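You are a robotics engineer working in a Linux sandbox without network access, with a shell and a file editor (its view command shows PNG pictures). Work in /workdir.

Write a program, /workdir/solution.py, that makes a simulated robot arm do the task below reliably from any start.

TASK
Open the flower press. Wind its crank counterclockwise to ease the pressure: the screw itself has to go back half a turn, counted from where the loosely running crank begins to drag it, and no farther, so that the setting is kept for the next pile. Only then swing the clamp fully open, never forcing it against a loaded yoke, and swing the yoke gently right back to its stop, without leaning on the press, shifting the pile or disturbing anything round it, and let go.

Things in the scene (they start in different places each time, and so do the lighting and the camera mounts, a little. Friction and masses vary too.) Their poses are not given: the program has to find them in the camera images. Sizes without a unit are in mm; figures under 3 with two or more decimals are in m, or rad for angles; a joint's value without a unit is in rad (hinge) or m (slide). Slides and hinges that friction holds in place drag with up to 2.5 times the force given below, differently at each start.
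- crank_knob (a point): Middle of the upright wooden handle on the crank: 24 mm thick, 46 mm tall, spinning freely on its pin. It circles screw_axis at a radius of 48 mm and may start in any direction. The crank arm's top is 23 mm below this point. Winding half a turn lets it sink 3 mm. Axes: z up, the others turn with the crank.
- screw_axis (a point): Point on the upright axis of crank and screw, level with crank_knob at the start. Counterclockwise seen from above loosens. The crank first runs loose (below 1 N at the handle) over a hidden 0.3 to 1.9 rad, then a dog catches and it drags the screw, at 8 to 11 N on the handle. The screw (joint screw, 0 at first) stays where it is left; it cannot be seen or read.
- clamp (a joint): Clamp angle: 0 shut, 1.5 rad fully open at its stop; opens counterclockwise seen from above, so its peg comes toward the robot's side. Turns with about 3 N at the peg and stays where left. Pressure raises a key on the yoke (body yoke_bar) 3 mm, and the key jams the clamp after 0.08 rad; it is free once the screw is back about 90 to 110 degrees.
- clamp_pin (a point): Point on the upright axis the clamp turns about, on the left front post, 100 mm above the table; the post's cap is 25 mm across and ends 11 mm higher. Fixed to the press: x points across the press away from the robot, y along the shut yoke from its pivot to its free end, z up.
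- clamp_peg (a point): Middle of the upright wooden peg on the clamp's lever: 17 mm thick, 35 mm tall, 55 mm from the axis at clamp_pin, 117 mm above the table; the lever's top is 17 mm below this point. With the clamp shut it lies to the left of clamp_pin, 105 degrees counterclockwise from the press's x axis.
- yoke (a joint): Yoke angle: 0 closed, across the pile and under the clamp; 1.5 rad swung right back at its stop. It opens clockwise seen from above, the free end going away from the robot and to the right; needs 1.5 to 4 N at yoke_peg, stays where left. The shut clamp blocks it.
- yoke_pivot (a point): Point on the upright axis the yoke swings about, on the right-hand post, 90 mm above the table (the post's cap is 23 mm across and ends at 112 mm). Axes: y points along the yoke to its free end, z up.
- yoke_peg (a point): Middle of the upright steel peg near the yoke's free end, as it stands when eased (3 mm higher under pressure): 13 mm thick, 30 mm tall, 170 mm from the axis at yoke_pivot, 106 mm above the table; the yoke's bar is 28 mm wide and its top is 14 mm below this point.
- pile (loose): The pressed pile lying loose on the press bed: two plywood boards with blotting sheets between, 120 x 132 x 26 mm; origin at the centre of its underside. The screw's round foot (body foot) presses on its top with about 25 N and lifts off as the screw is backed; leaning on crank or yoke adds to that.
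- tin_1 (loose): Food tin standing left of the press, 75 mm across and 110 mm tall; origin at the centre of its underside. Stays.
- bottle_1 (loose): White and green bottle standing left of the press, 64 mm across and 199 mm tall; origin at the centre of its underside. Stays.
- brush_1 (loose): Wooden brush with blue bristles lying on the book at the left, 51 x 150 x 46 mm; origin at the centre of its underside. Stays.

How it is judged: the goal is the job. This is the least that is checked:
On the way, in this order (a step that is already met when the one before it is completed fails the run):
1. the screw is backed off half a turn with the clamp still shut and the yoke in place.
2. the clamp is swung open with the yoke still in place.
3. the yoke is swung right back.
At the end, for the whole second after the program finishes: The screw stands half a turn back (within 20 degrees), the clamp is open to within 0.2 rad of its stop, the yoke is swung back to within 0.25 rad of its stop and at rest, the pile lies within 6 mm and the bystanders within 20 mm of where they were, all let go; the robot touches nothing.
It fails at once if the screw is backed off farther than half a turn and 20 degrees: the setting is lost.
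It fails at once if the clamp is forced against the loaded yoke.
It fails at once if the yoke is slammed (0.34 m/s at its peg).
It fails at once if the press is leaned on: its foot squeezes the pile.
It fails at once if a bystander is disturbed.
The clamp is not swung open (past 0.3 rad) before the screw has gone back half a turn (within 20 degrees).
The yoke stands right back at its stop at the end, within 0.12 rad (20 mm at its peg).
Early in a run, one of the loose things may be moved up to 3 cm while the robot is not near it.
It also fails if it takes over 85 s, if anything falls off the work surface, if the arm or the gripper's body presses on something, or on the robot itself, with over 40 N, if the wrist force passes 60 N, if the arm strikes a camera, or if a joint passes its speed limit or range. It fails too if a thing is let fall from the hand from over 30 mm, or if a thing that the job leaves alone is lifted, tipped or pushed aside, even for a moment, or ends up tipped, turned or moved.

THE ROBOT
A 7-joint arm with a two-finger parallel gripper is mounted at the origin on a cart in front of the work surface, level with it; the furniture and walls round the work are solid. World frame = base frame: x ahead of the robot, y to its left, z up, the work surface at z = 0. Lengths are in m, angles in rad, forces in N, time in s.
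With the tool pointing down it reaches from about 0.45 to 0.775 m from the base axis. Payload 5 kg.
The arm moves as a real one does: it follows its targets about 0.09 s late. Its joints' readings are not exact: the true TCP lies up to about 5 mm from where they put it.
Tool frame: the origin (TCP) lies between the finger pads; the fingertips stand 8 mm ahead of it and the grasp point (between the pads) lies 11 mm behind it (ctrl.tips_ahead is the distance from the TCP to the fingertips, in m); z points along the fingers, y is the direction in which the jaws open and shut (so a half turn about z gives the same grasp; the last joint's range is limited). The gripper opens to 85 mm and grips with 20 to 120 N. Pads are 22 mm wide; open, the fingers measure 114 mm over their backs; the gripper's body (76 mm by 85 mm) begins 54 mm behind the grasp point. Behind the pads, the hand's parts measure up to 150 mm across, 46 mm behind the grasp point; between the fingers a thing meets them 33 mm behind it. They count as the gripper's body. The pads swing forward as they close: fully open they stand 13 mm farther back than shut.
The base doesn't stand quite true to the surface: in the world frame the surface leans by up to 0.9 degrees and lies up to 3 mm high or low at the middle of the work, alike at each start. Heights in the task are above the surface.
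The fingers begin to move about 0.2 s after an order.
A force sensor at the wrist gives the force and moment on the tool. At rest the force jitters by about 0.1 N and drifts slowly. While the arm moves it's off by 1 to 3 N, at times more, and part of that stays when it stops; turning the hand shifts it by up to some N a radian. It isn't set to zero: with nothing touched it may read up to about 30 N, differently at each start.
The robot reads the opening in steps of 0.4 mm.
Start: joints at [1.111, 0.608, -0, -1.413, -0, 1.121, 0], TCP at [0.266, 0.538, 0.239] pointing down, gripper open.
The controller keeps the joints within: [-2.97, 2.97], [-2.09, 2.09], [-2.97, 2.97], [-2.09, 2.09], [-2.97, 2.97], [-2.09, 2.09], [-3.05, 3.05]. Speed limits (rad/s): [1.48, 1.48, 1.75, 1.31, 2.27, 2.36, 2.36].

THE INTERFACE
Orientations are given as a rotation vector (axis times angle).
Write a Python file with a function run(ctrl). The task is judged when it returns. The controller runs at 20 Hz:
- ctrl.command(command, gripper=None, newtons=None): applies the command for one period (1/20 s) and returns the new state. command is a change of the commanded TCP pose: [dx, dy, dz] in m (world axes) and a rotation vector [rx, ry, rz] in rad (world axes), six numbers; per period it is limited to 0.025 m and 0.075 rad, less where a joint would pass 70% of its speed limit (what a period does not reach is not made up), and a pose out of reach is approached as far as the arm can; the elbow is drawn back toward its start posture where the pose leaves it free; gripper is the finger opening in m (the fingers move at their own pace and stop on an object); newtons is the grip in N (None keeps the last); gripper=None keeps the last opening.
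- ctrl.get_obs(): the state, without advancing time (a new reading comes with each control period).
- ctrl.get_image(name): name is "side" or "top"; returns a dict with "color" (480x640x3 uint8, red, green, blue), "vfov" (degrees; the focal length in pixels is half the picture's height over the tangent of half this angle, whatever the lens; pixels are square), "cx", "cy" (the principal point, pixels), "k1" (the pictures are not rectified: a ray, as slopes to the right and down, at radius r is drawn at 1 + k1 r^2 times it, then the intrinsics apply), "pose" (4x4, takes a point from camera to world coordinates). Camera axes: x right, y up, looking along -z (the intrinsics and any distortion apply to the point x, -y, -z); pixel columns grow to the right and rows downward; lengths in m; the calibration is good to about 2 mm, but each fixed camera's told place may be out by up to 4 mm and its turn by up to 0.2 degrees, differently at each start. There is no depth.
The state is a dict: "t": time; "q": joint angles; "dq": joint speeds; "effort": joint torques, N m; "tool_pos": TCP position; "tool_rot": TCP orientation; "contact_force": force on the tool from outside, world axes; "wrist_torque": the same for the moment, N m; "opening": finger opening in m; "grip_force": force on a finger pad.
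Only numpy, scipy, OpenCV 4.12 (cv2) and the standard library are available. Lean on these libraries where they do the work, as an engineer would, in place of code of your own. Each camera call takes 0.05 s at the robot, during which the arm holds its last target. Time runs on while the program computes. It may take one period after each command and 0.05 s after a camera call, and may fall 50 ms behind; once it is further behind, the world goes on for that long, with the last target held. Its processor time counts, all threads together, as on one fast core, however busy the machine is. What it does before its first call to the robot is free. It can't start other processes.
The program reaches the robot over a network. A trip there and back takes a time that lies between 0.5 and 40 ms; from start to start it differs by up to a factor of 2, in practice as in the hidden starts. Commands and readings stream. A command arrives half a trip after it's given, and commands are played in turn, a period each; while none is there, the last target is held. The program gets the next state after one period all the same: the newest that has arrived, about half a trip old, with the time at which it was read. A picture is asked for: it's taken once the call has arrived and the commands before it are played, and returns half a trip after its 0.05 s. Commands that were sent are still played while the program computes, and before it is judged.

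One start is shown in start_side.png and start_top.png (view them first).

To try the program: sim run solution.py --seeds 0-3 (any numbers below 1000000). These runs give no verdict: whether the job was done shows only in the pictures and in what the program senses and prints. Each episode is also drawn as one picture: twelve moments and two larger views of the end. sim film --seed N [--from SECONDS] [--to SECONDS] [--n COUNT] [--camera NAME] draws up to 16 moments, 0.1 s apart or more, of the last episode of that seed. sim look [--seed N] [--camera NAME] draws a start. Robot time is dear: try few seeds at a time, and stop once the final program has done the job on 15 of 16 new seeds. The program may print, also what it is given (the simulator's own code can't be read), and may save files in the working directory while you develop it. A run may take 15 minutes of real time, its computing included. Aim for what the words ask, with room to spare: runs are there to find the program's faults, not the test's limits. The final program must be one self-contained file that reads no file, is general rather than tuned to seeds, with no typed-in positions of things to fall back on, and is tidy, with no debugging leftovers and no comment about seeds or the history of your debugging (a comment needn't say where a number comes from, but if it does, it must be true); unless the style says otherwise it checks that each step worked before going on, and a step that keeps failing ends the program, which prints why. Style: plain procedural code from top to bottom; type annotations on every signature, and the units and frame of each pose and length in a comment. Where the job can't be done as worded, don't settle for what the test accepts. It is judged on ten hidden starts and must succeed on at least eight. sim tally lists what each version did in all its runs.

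```bash
cd /workdir; ls -la; sim --help; nproc; python3 -c "import cv2,scipy;print(cv2.__version__,scipy.__version__)"
```

View /workdir/start_side.png

View /workdir/start_top.png

```text
total 1076
drwxr-xr-x  3 agent agent   4096 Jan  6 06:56 .
drwxr-xr-x 23 root  root    4096 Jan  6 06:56 ..
drwxr-xr-x  2 agent agent   4096 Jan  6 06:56 pics
-rw-r--r--  1 agent agent 510125 Jan  1  1970 start_side.png
-rw-r--r--  1 agent agent 575633 Jan  1  1970 start_top.png
usage: sim [-h] {run,look,film,tally} ...

positional arguments:
  {run,look,film,tally}

options:
  -h, --help            show this help message and exit
4
4.12.0 1.16.1
```

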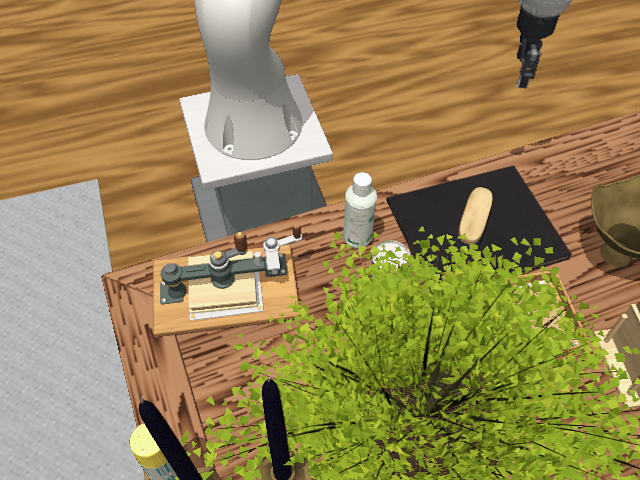

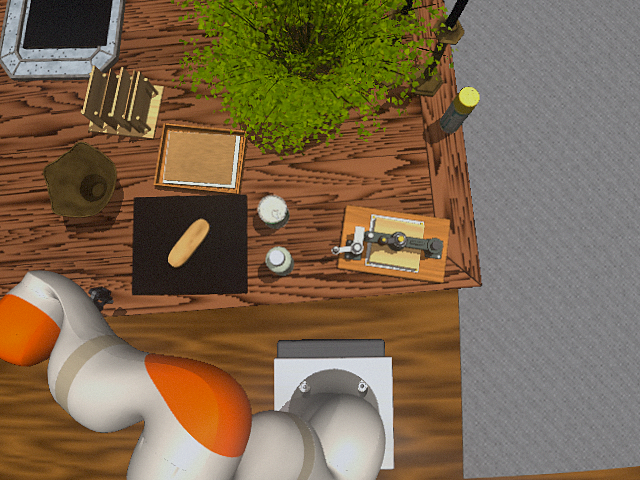

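```bash
cd /workdir; sim run --help; sim look --help; sim film --help; sim tally; ls pics; which gcc; python3 -c "import matplotlib"; pip list 2>/dev/null
```

```bash
cd /workdir; mkdir -p data; cat > grab.py <<'E'
import numpy as np, pickle, time, os
def run(ctrl):
    o=ctrl.get_obs()
    d={'obs':o}
    for n in('side','top'):
        d[n]=[ctrl.get_image(n) for _ in range(3)]
        print({k:v for k,v in d[n][0].items() if k!='color'})
    print(o, ctrl.tips_ahead, [a for a in dir(ctrl) if a[0]!='_'])
    pickle.dump(d,open('data/g_%d.pkl'%time.time_ns(),'wb'))
E
time sim run grab.py --seeds 0-3; ls data pics
```

```text
usage: sim run [-h] [--seeds SEEDS] [--film] program

positional arguments:
  program

options:
  -h, --help     show this help message and exit
  --seeds SEEDS
  --film
usage: sim look [-h] [--seed SEED] [--camera CAMERA]

options:
  -h, --help       show this help message and exit
  --seed SEED
  --camera CAMERA
usage: sim film [-h] [--seed SEED] [--from START] [--to STOP] [--n N]
                [--camera CAMERA]

options:
  -h, --help       show this help message and exit
  --seed SEED
  --from START
  --to STOP
  --n N
  --camera CAMERA
no runs yet
which: no gcc in (/usr/local/sbin:/usr/local/bin:/usr/sbin:/usr/bin:/sbin:/bin)
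Traceback (most recent call last):
  File "<string>", line 1, in <module>
    import matplotlib
ModuleNotFoundError: No module named 'matplotlib'
```

```text
seed 0: ran (1.72 s)
  peaks (forces smoothed over 0.04 s; joint_speed as a share of its limit): {'wrist_N': 0.03, 'joint_speed': 0.0}
  printed:
    {'vfov': 39.08937085632334, 'cx': 324.27767351597566, 'cy': 239.7048056694862, 'k1': -0.0049206318852838835, 'pose': array([[ 0.30947465, -0.7818565 ,  0.54122625,  1.17591592],
           [ 0.95080767,  0.26268524, -0.16419881, -0.1855311 ],
           [-0.01379223,  0.56541743,  0.82468958,  1.19470739],
           [ 0.        ,  0.        ,  0.        ,  1.        ]])}
    {'vfov': 49.59312919552058, 'cx': 317.0530803824183, 'cy': 227.07954570858107, 'k1': -0.11286096228799036, 'pose': array([[ 0.00405399,  0.99217479, -0.12479079,  0.32510289],
           [-0.99996008,  0.00501588,  0.0073948 ,  0.06778839],
           [ 0.00796287,  0.12475583,  0.99215552,  1.4170048 ],
           [ 0.        ,  0.        ,  0.        ,  1.        ]])}
    {'t': 0.0, 'q': array([ 1.11097275e+00,  6.07784923e-01,  5.22648803e-05, -1.41318927e+00,
            2.42081512e-09,  1.12052889e+00,  5.15098621e-05]), 'dq': array([-0.00329601, -0.00153147, -0.00252842, -0.0005383 ,  0.00112089,
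            0.00450825,  0.00057439]), 'effort': array([ 3.04430946e-01, -5.78413291e+01, -2.73911829e-01,  2.39817737e+01,
           -6.38979360e-01, -6.16452282e-03,  4.23022616e-02]), 'tool_pos': array([0.26625445, 0.53770512, 0.23933401]), 'tool_rot': array([-2.66918094e+00, -1.65668987e+00, -9.48185436e-05]), 'contact_force': array([  3.57963211,   6.74147391, -11.28312836]), 'wrist_torque': array([ 0.1538538 , -0.20413722, -0.07575445]), 'grip_force': 0.0, 'opening': 0.08543200000000001} 0.008 ['MotionError', 'command', 'get_image', 'get_obs', 'tips_ahead']
seed 1: ran (1.7 s)
  peaks (forces smoothed over 0.04 s; joint_speed as a share of its limit): {'wrist_N': 0.03, 'joint_speed': 0.0}
  printed:
    {'vfov': 39.08937085632334, 'cx': 324.27767351597566, 'cy': 239.7048056694862, 'k1': -0.0049206318852838835, 'pose': array([[ 0.28539678, -0.79334521,  0.53772862,  1.19335552],
           [ 0.95834411,  0.2427793 , -0.15044862, -0.18019662],
           [-0.01119168,  0.5582666 ,  0.82958613,  1.21770479],
           [ 0.        ,  0.        ,  0.        ,  1.        ]])}
    {'vfov': 49.59312919552058, 'cx': 317.0530803824183, 'cy': 227.07954570858107, 'k1': -0.11286096228799036, 'pose': array([[-0.01934101,  0.99478453, -0.10014816,  0.32736348],
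           [-0.99974262, -0.01805434,  0.01373812,  0.05632605],
           [ 0.01185836,  0.1003881 ,  0.99487769,  1.41418485],
           [ 0.        ,  0.        ,  0.        ,  1.        ]])}
    {'t': 0.0, 'q': array([ 1.11100579e+00,  6.07815197e-01,  6.19713461e-06, -1.41322215e+00,
            9.33389653e-06,  1.12061626e+00, -1.37826888e-05]), 'dq': array([-0.00282353, -0.00033152,  0.0036361 ,  0.00225691,  0.00152648,
            0.00205567,  0.00150008]), 'effort': array([ 3.10595800e-01, -5.77954567e+01, -2.51859309e-01,  2.40363796e+01,
           -5.98116835e-01,  1.14536807e-02,  4.15840237e-02]), 'tool_pos': array([0.26623796, 0.53766372, 0.239304  ]), 'tool_rot': array([ 2.66917717e+00,  1.65679190e+00, -9.12401776e-05]), 'contact_force': array([ 0.96563118, -6.52564873, -2.91217309]), 'wrist_torque': array([-0.06402587,  0.01722901, -0.08286381]), 'grip_force': 0.0, 'opening': 0.08543200000000001} 0.008 ['MotionError', 'command', 'get_image', 'get_obs', 'tips_ahead']
seed 2: ran (1.71 s)
  peaks (forces smoothed over 0.04 s; joint_speed as a share of its limit): {'wrist_N': 0.03, 'joint_speed': 0.0}
  printed:
    {'vfov': 39.08937085632334, 'cx': 324.27767351597566, 'cy': 239.7048056694862, 'k1': -0.0049206318852838835, 'pose': array([[ 0.33752257, -0.77433169,  0.53524663,  1.1979011 ],
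           [ 0.94124393,  0.28473196, -0.18162485, -0.18651214],
           [-0.01176394,  0.56510012,  0.82493846,  1.21249228],
           [ 0.        ,  0.        ,  0.        ,  1.        ]])}
    {'vfov': 49.59312919552058, 'cx': 317.0530803824183, 'cy': 227.07954570858107, 'k1': -0.11286096228799036, 'pose': array([[-2.89509945e-02,  9.92316738e-01, -1.20288535e-01,
             3.11781423e-01],
           [-9.99580832e-01, -2.87393741e-02,  3.49407527e-03,
             4.99143247e-02],
           [ 1.02121763e-05,  1.20339271e-01,  9.92732824e-01,
             1.44079870e+00],
           [ 0.00000000e+00,  0.00000000e+00,  0.00000000e+00,
             1.00000000e+00]])}
    {'t': 0.0, 'q': array([ 1.11105025e+00,  6.07816327e-01,  2.74427583e-05, -1.41319235e+00,
           -2.66054427e-05,  1.12064276e+00,  8.23196851e-06]), 'dq': array([ 0.00194924,  0.00095764,  0.00208384, -0.00289387,  0.00112761,
            0.00040702,  0.0005013 ]), 'effort': array([ 3.03603391e-01, -5.78375623e+01, -3.20419192e-01,  2.39812733e+01,
           -6.26412135e-01, -3.05123042e-03, -7.31595821e-03]), 'tool_pos': array([0.26621449, 0.53768205, 0.23931406]), 'tool_rot': array([ 2.66911755e+00,  1.65685754e+00, -7.15885533e-05]), 'contact_force': array([-0.26887879, -2.4054431 , -9.70917044]), 'wrist_torque': array([ 0.09975088,  0.12999589, -0.0368138 ]), 'grip_force': 0.0, 'opening': 0.08543200000000001} 0.008 ['MotionError', 'command', 'get_image', 'get_obs', 'tips_ahead']
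seed 3: ran (1.74 s)
  peaks (forces smoothed over 0.04 s; joint_speed as a share of its limit): {'wrist_N': 0.03, 'joint_speed': 0.0}
  printed:
    {'vfov': 39.08937085632334, 'cx': 324.27767351597566, 'cy': 239.7048056694862, 'k1': -0.0049206318852838835, 'pose': array([[ 0.31834922, -0.79209668,  0.52080383,  1.17552141],
           [ 0.94794205,  0.26151773, -0.18169852, -0.18988356],
           [ 0.00772336,  0.55153543,  0.83411571,  1.20877458],
           [ 0.        ,  0.        ,  0.        ,  1.        ]])}
    {'vfov': 49.59312919552058, 'cx': 317.0530803824183, 'cy': 227.07954570858107, 'k1': -0.11286096228799036, 'pose': array([[-1.25257618e-02,  9.94105019e-01, -1.07695480e-01,
             3.27281965e-01],
           [-9.99921247e-01, -1.23691099e-02,  2.12247644e-03,
             4.93364974e-02],
           [ 7.77867254e-04,  1.07713584e-01,  9.94181663e-01,
             1.43619942e+00],
           [ 0.00000000e+00,  0.00000000e+00,  0.00000000e+00,
             1.00000000e+00]])}
    {'t': 0.0, 'q': array([ 1.11101821e+00,  6.07810383e-01, -5.55061455e-06, -1.41319610e+00,
            5.37930916e-05,  1.12059886e+00,  1.86482793e-05]), 'dq': array([ 2.62658069e-04,  1.59533457e-03, -4.90120248e-04, -2.14156964e-03,
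           -4.37786023e-04, -2.36287414e-03,  7.99381981e-05]), 'effort': array([ 3.50175802e-01, -5.78179732e+01, -2.96469733e-01,  2.39393802e+01,
           -6.27604733e-01,  2.35742437e-02,  5.11577833e-02]), 'tool_pos': array([0.26623463, 0.53768521, 0.23931627]), 'tool_rot': array([-2.66920946e+00, -1.65672135e+00,  5.44282296e-05]), 'contact_force': array([3.21205271, 0.05876124, 0.43996539]), 'wrist_torque': array([ 0.00038388, -0.04777481, -0.02722975]), 'grip_force': 0.0, 'opening': 0.08543200000000001} 0.008 ['MotionError', 'command', 'get_image', 'get_obs', 'tips_ahead']
4 run
data:
g_1799218667438371487.pkl
g_1799218667717198955.pkl
g_1799218668194039820.pkl
g_1799218668652817849.pkl

pics:

real	0m29.417s
user	0m0.051s
sys	0m0.008s
```

```bash
cd /workdir; cat > util.py <<'E'
import numpy as np, cv2, pickle, glob
def proj(c,P):
    P=np.atleast_2d(P); T=c['pose']; q=(P-T[:3,3])@T[:3,:3]
    x=q[:,0]/-q[:,2]; y=-q[:,1]/-q[:,2]; s=1+c['k1']*(x*x+y*y); f=240/np.tan(np.radians(c['vfov'])/2)
    return np.c_[c['cx']+f*x*s,c['cy']+f*y*s]
def load(): return [pickle.load(open(f,'rb')) for f in sorted(glob.glob('data/g_*.pkl'))]
E
cat > crop.py <<'E'
from util import *
D=load()
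rows=[]
for i,d in enumerate(D):
    r=[]
    for n in('side','top'):
        c=d[n][0]; u,v=proj(c,[0.48,-0.1,0.08])[0].astype(int)
        w,h=(100,70) if n=='side' else (80,56)
        im=c['color'][v-h:v+h,u-w:u+w,::-1]
        r.append(cv2.resize(im,(900,630),interpolation=cv2.INTER_CUBIC))
        print(np.std(d[n][0]['color'].astype(float)-d[n][1]['color']))
    rows.append(np.hstack(r))
cv2.imwrite('c0.png',np.vstack(rows[:2]));cv2.imwrite('c1.png',np.vstack(rows[2:4]))
E
python3 crop.py; sim look --seed 0; ls . pics; sim look --seed 0 --camera foo
```

View /workdir/c0.png

View /workdir/c1.png

```text
1.3974004863035374
4.643177327513078
1.337075426124467
4.521984934307345
1.4058659016552815
4.368337753754335
1.4528572324603426
4.43963653954185
picture: /workdir/pics/look_1.png
.:
c0.png
c1.png
crop.py
data
grab.py
pics
start_side.png
start_top.png
util.py

pics:
look_1.png
refused: cameras: side, top
```

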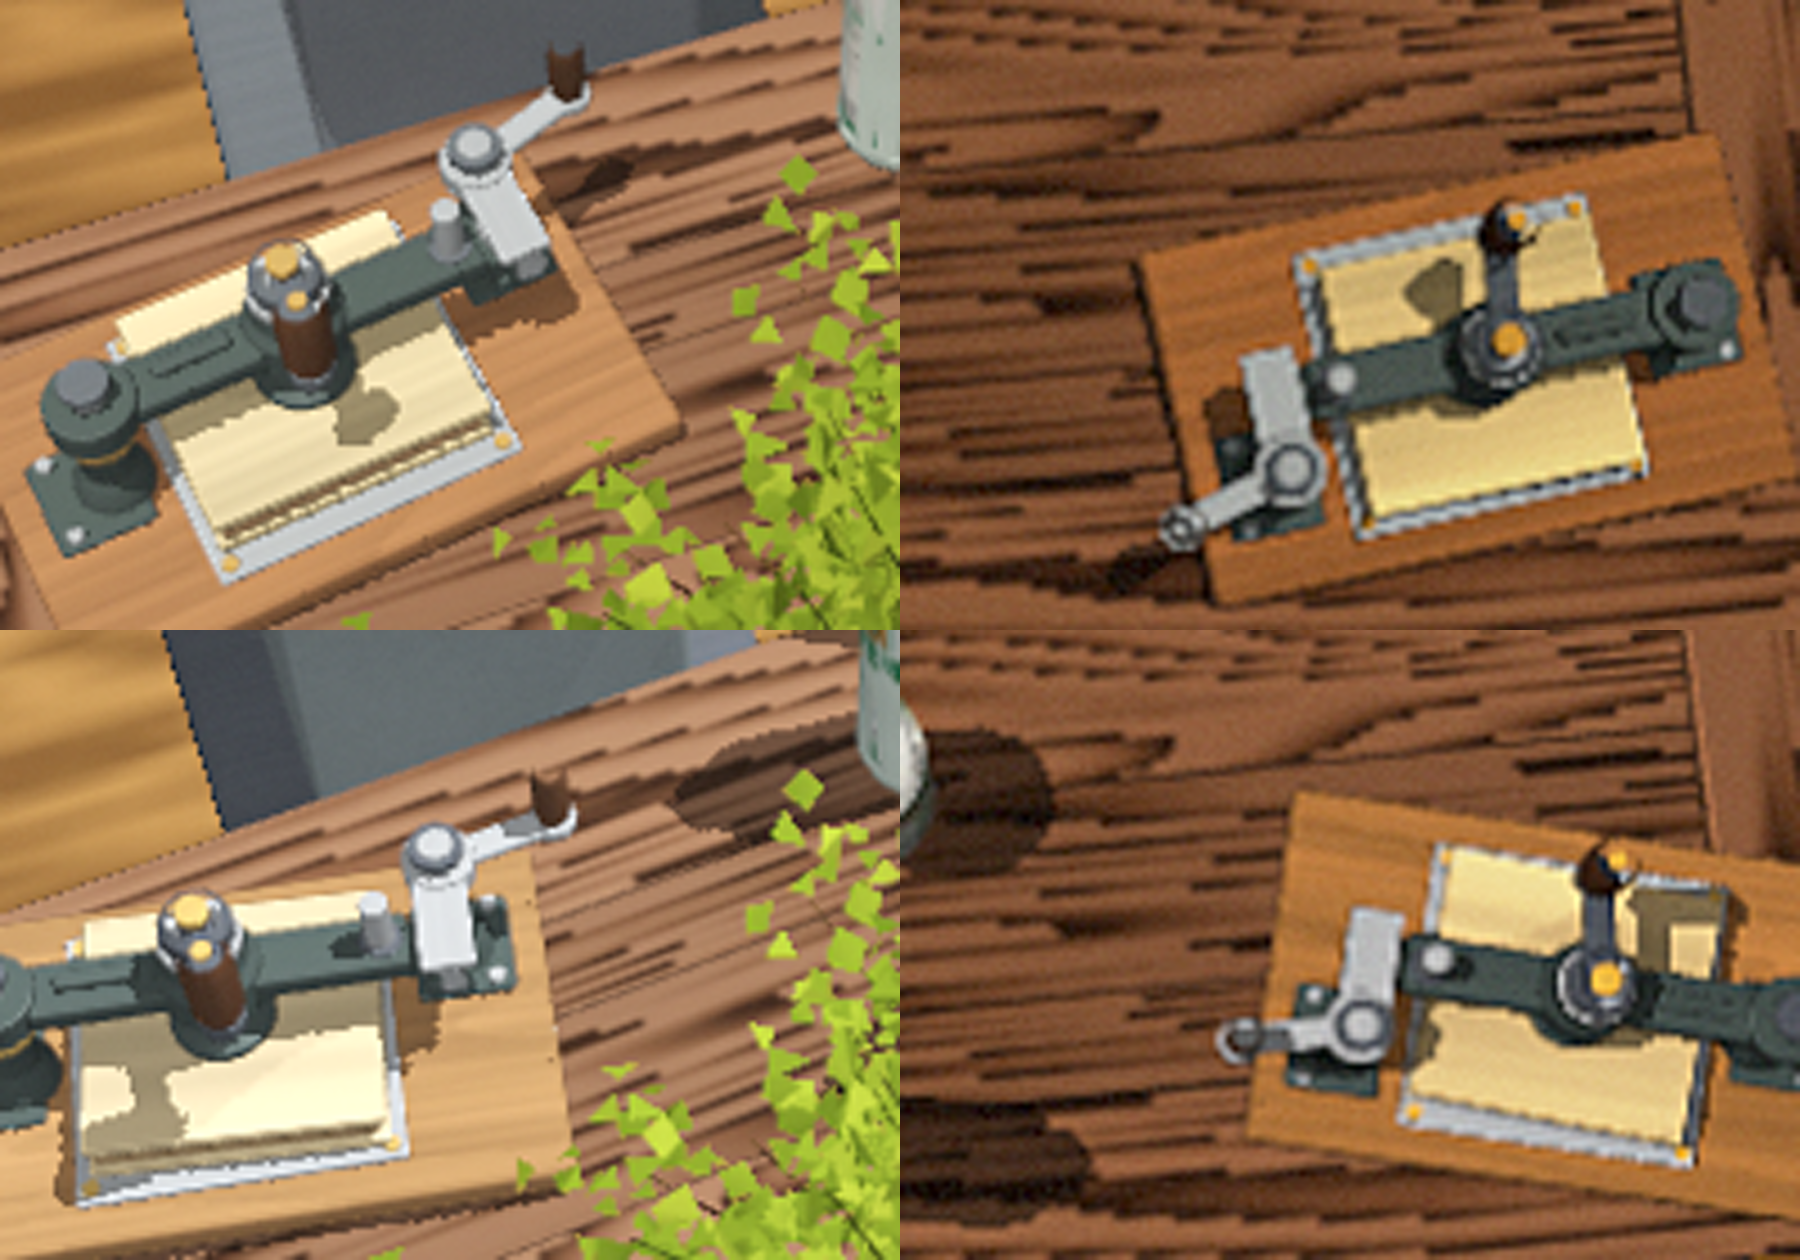

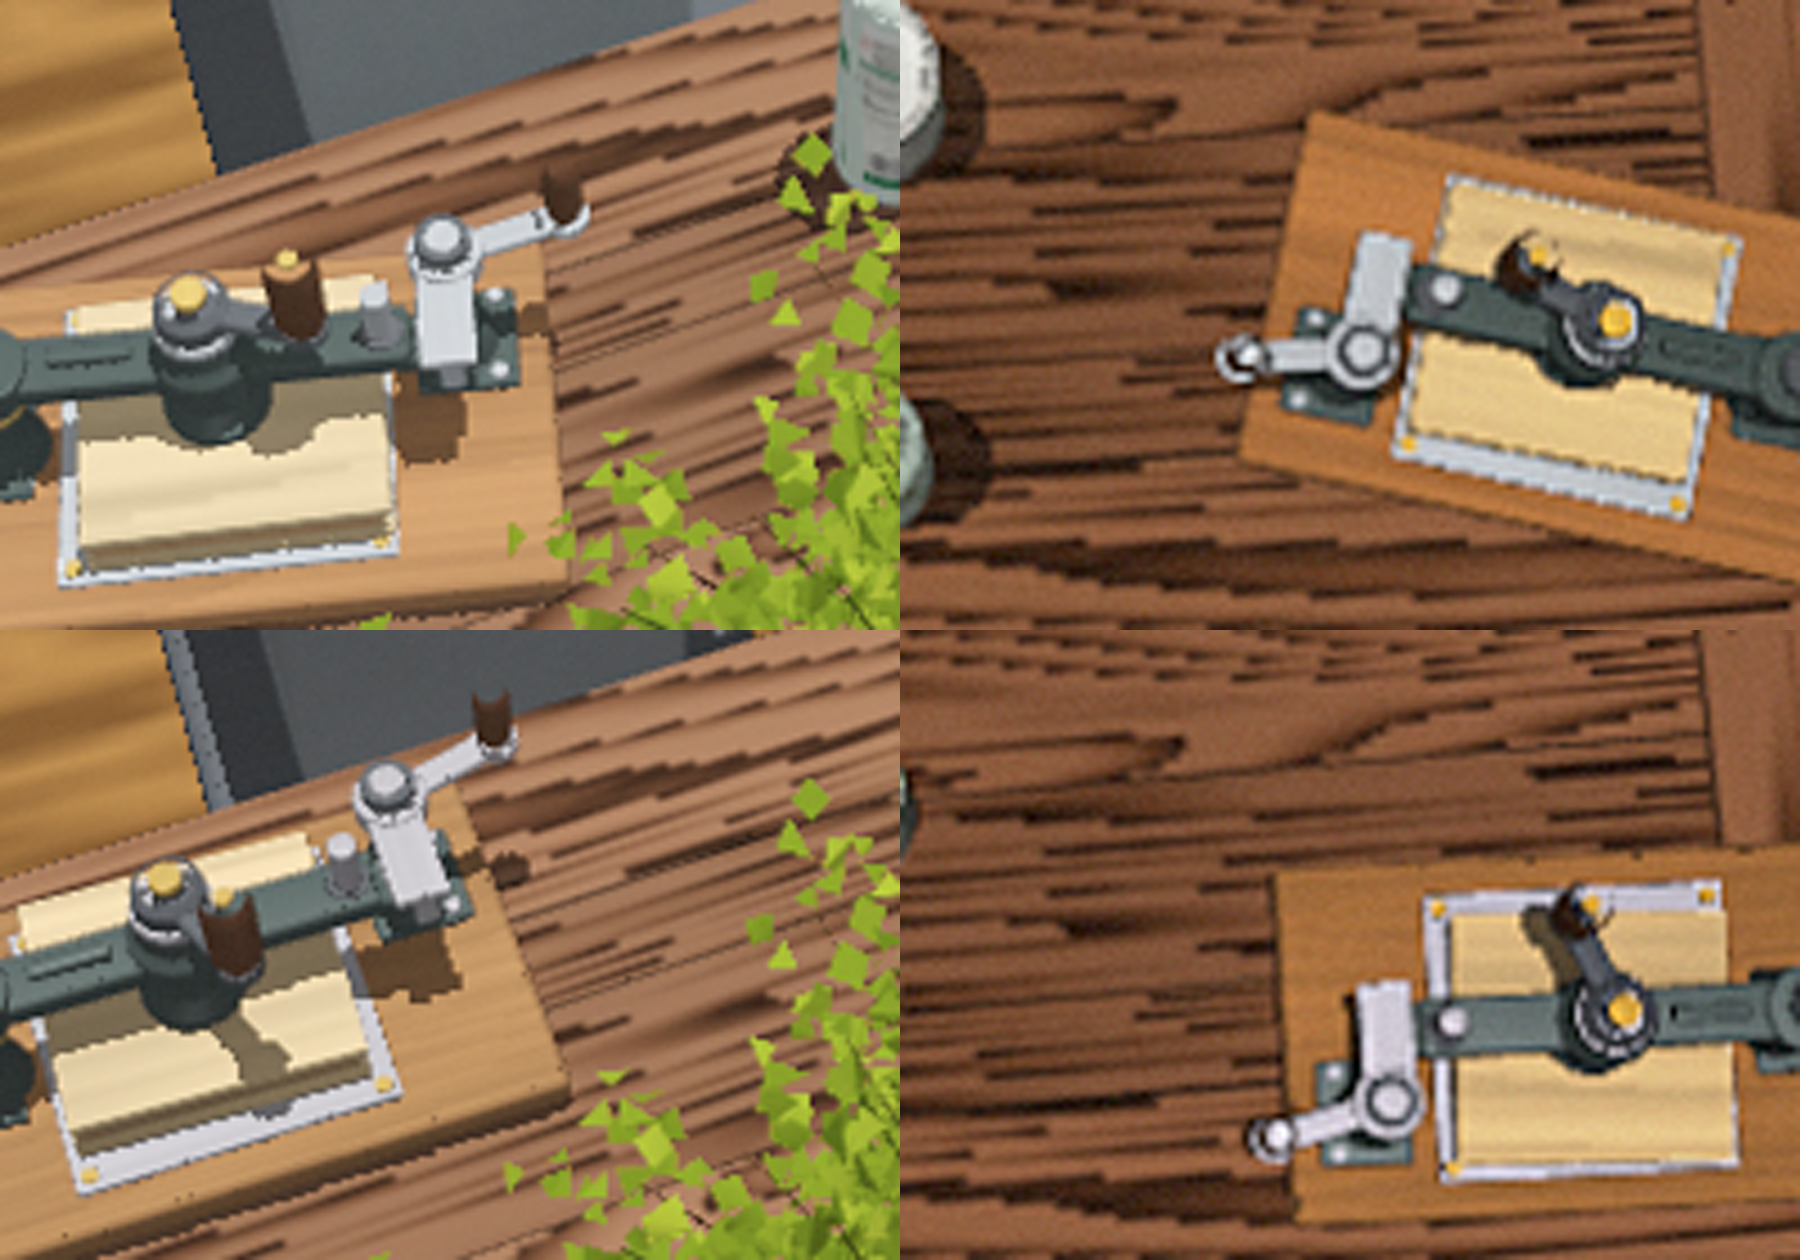

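View /workdir/pics/look_1.png

```bash
cd /workdir; sed -i '/print/d' grab.py; time sim run grab.py --seeds 4-15 | tail -3; cat > crop.py <<'E'
from util import *
D=load()
for n in('side','top'):
    r=[]
    for i,d in enumerate(D):
        c=d[n][0]; u,v=proj(c,[0.5,-0.11,0.08])[0].astype(int)
        w,h=(120,84) if n=='side' else (100,70)
        im=c['color'][v-h:v+h,u-w:u+w,::-1]
        r.append(cv2.resize(im,(480,336),interpolation=cv2.INTER_CUBIC))
    cv2.imwrite(n+'_all.png',np.vstack([np.hstack(r[i:i+4]) for i in range(0,16,4)]))
E
python3 crop.py
```

View /workdir/side_all.png

View /workdir/top_all.png

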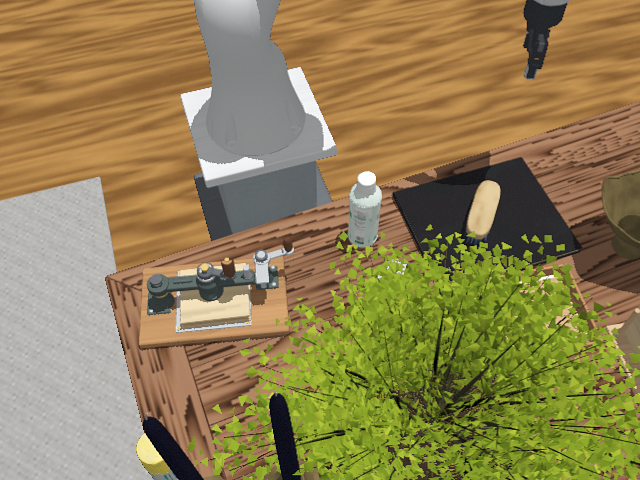

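```text
seed 15: ran (1.77 s)
  peaks (forces smoothed over 0.04 s; joint_speed as a share of its limit): {'wrist_N': 0.03, 'joint_speed': 0.0}
12 run

real	1m34.781s
user	0m0.040s
sys	0m0.010s
```

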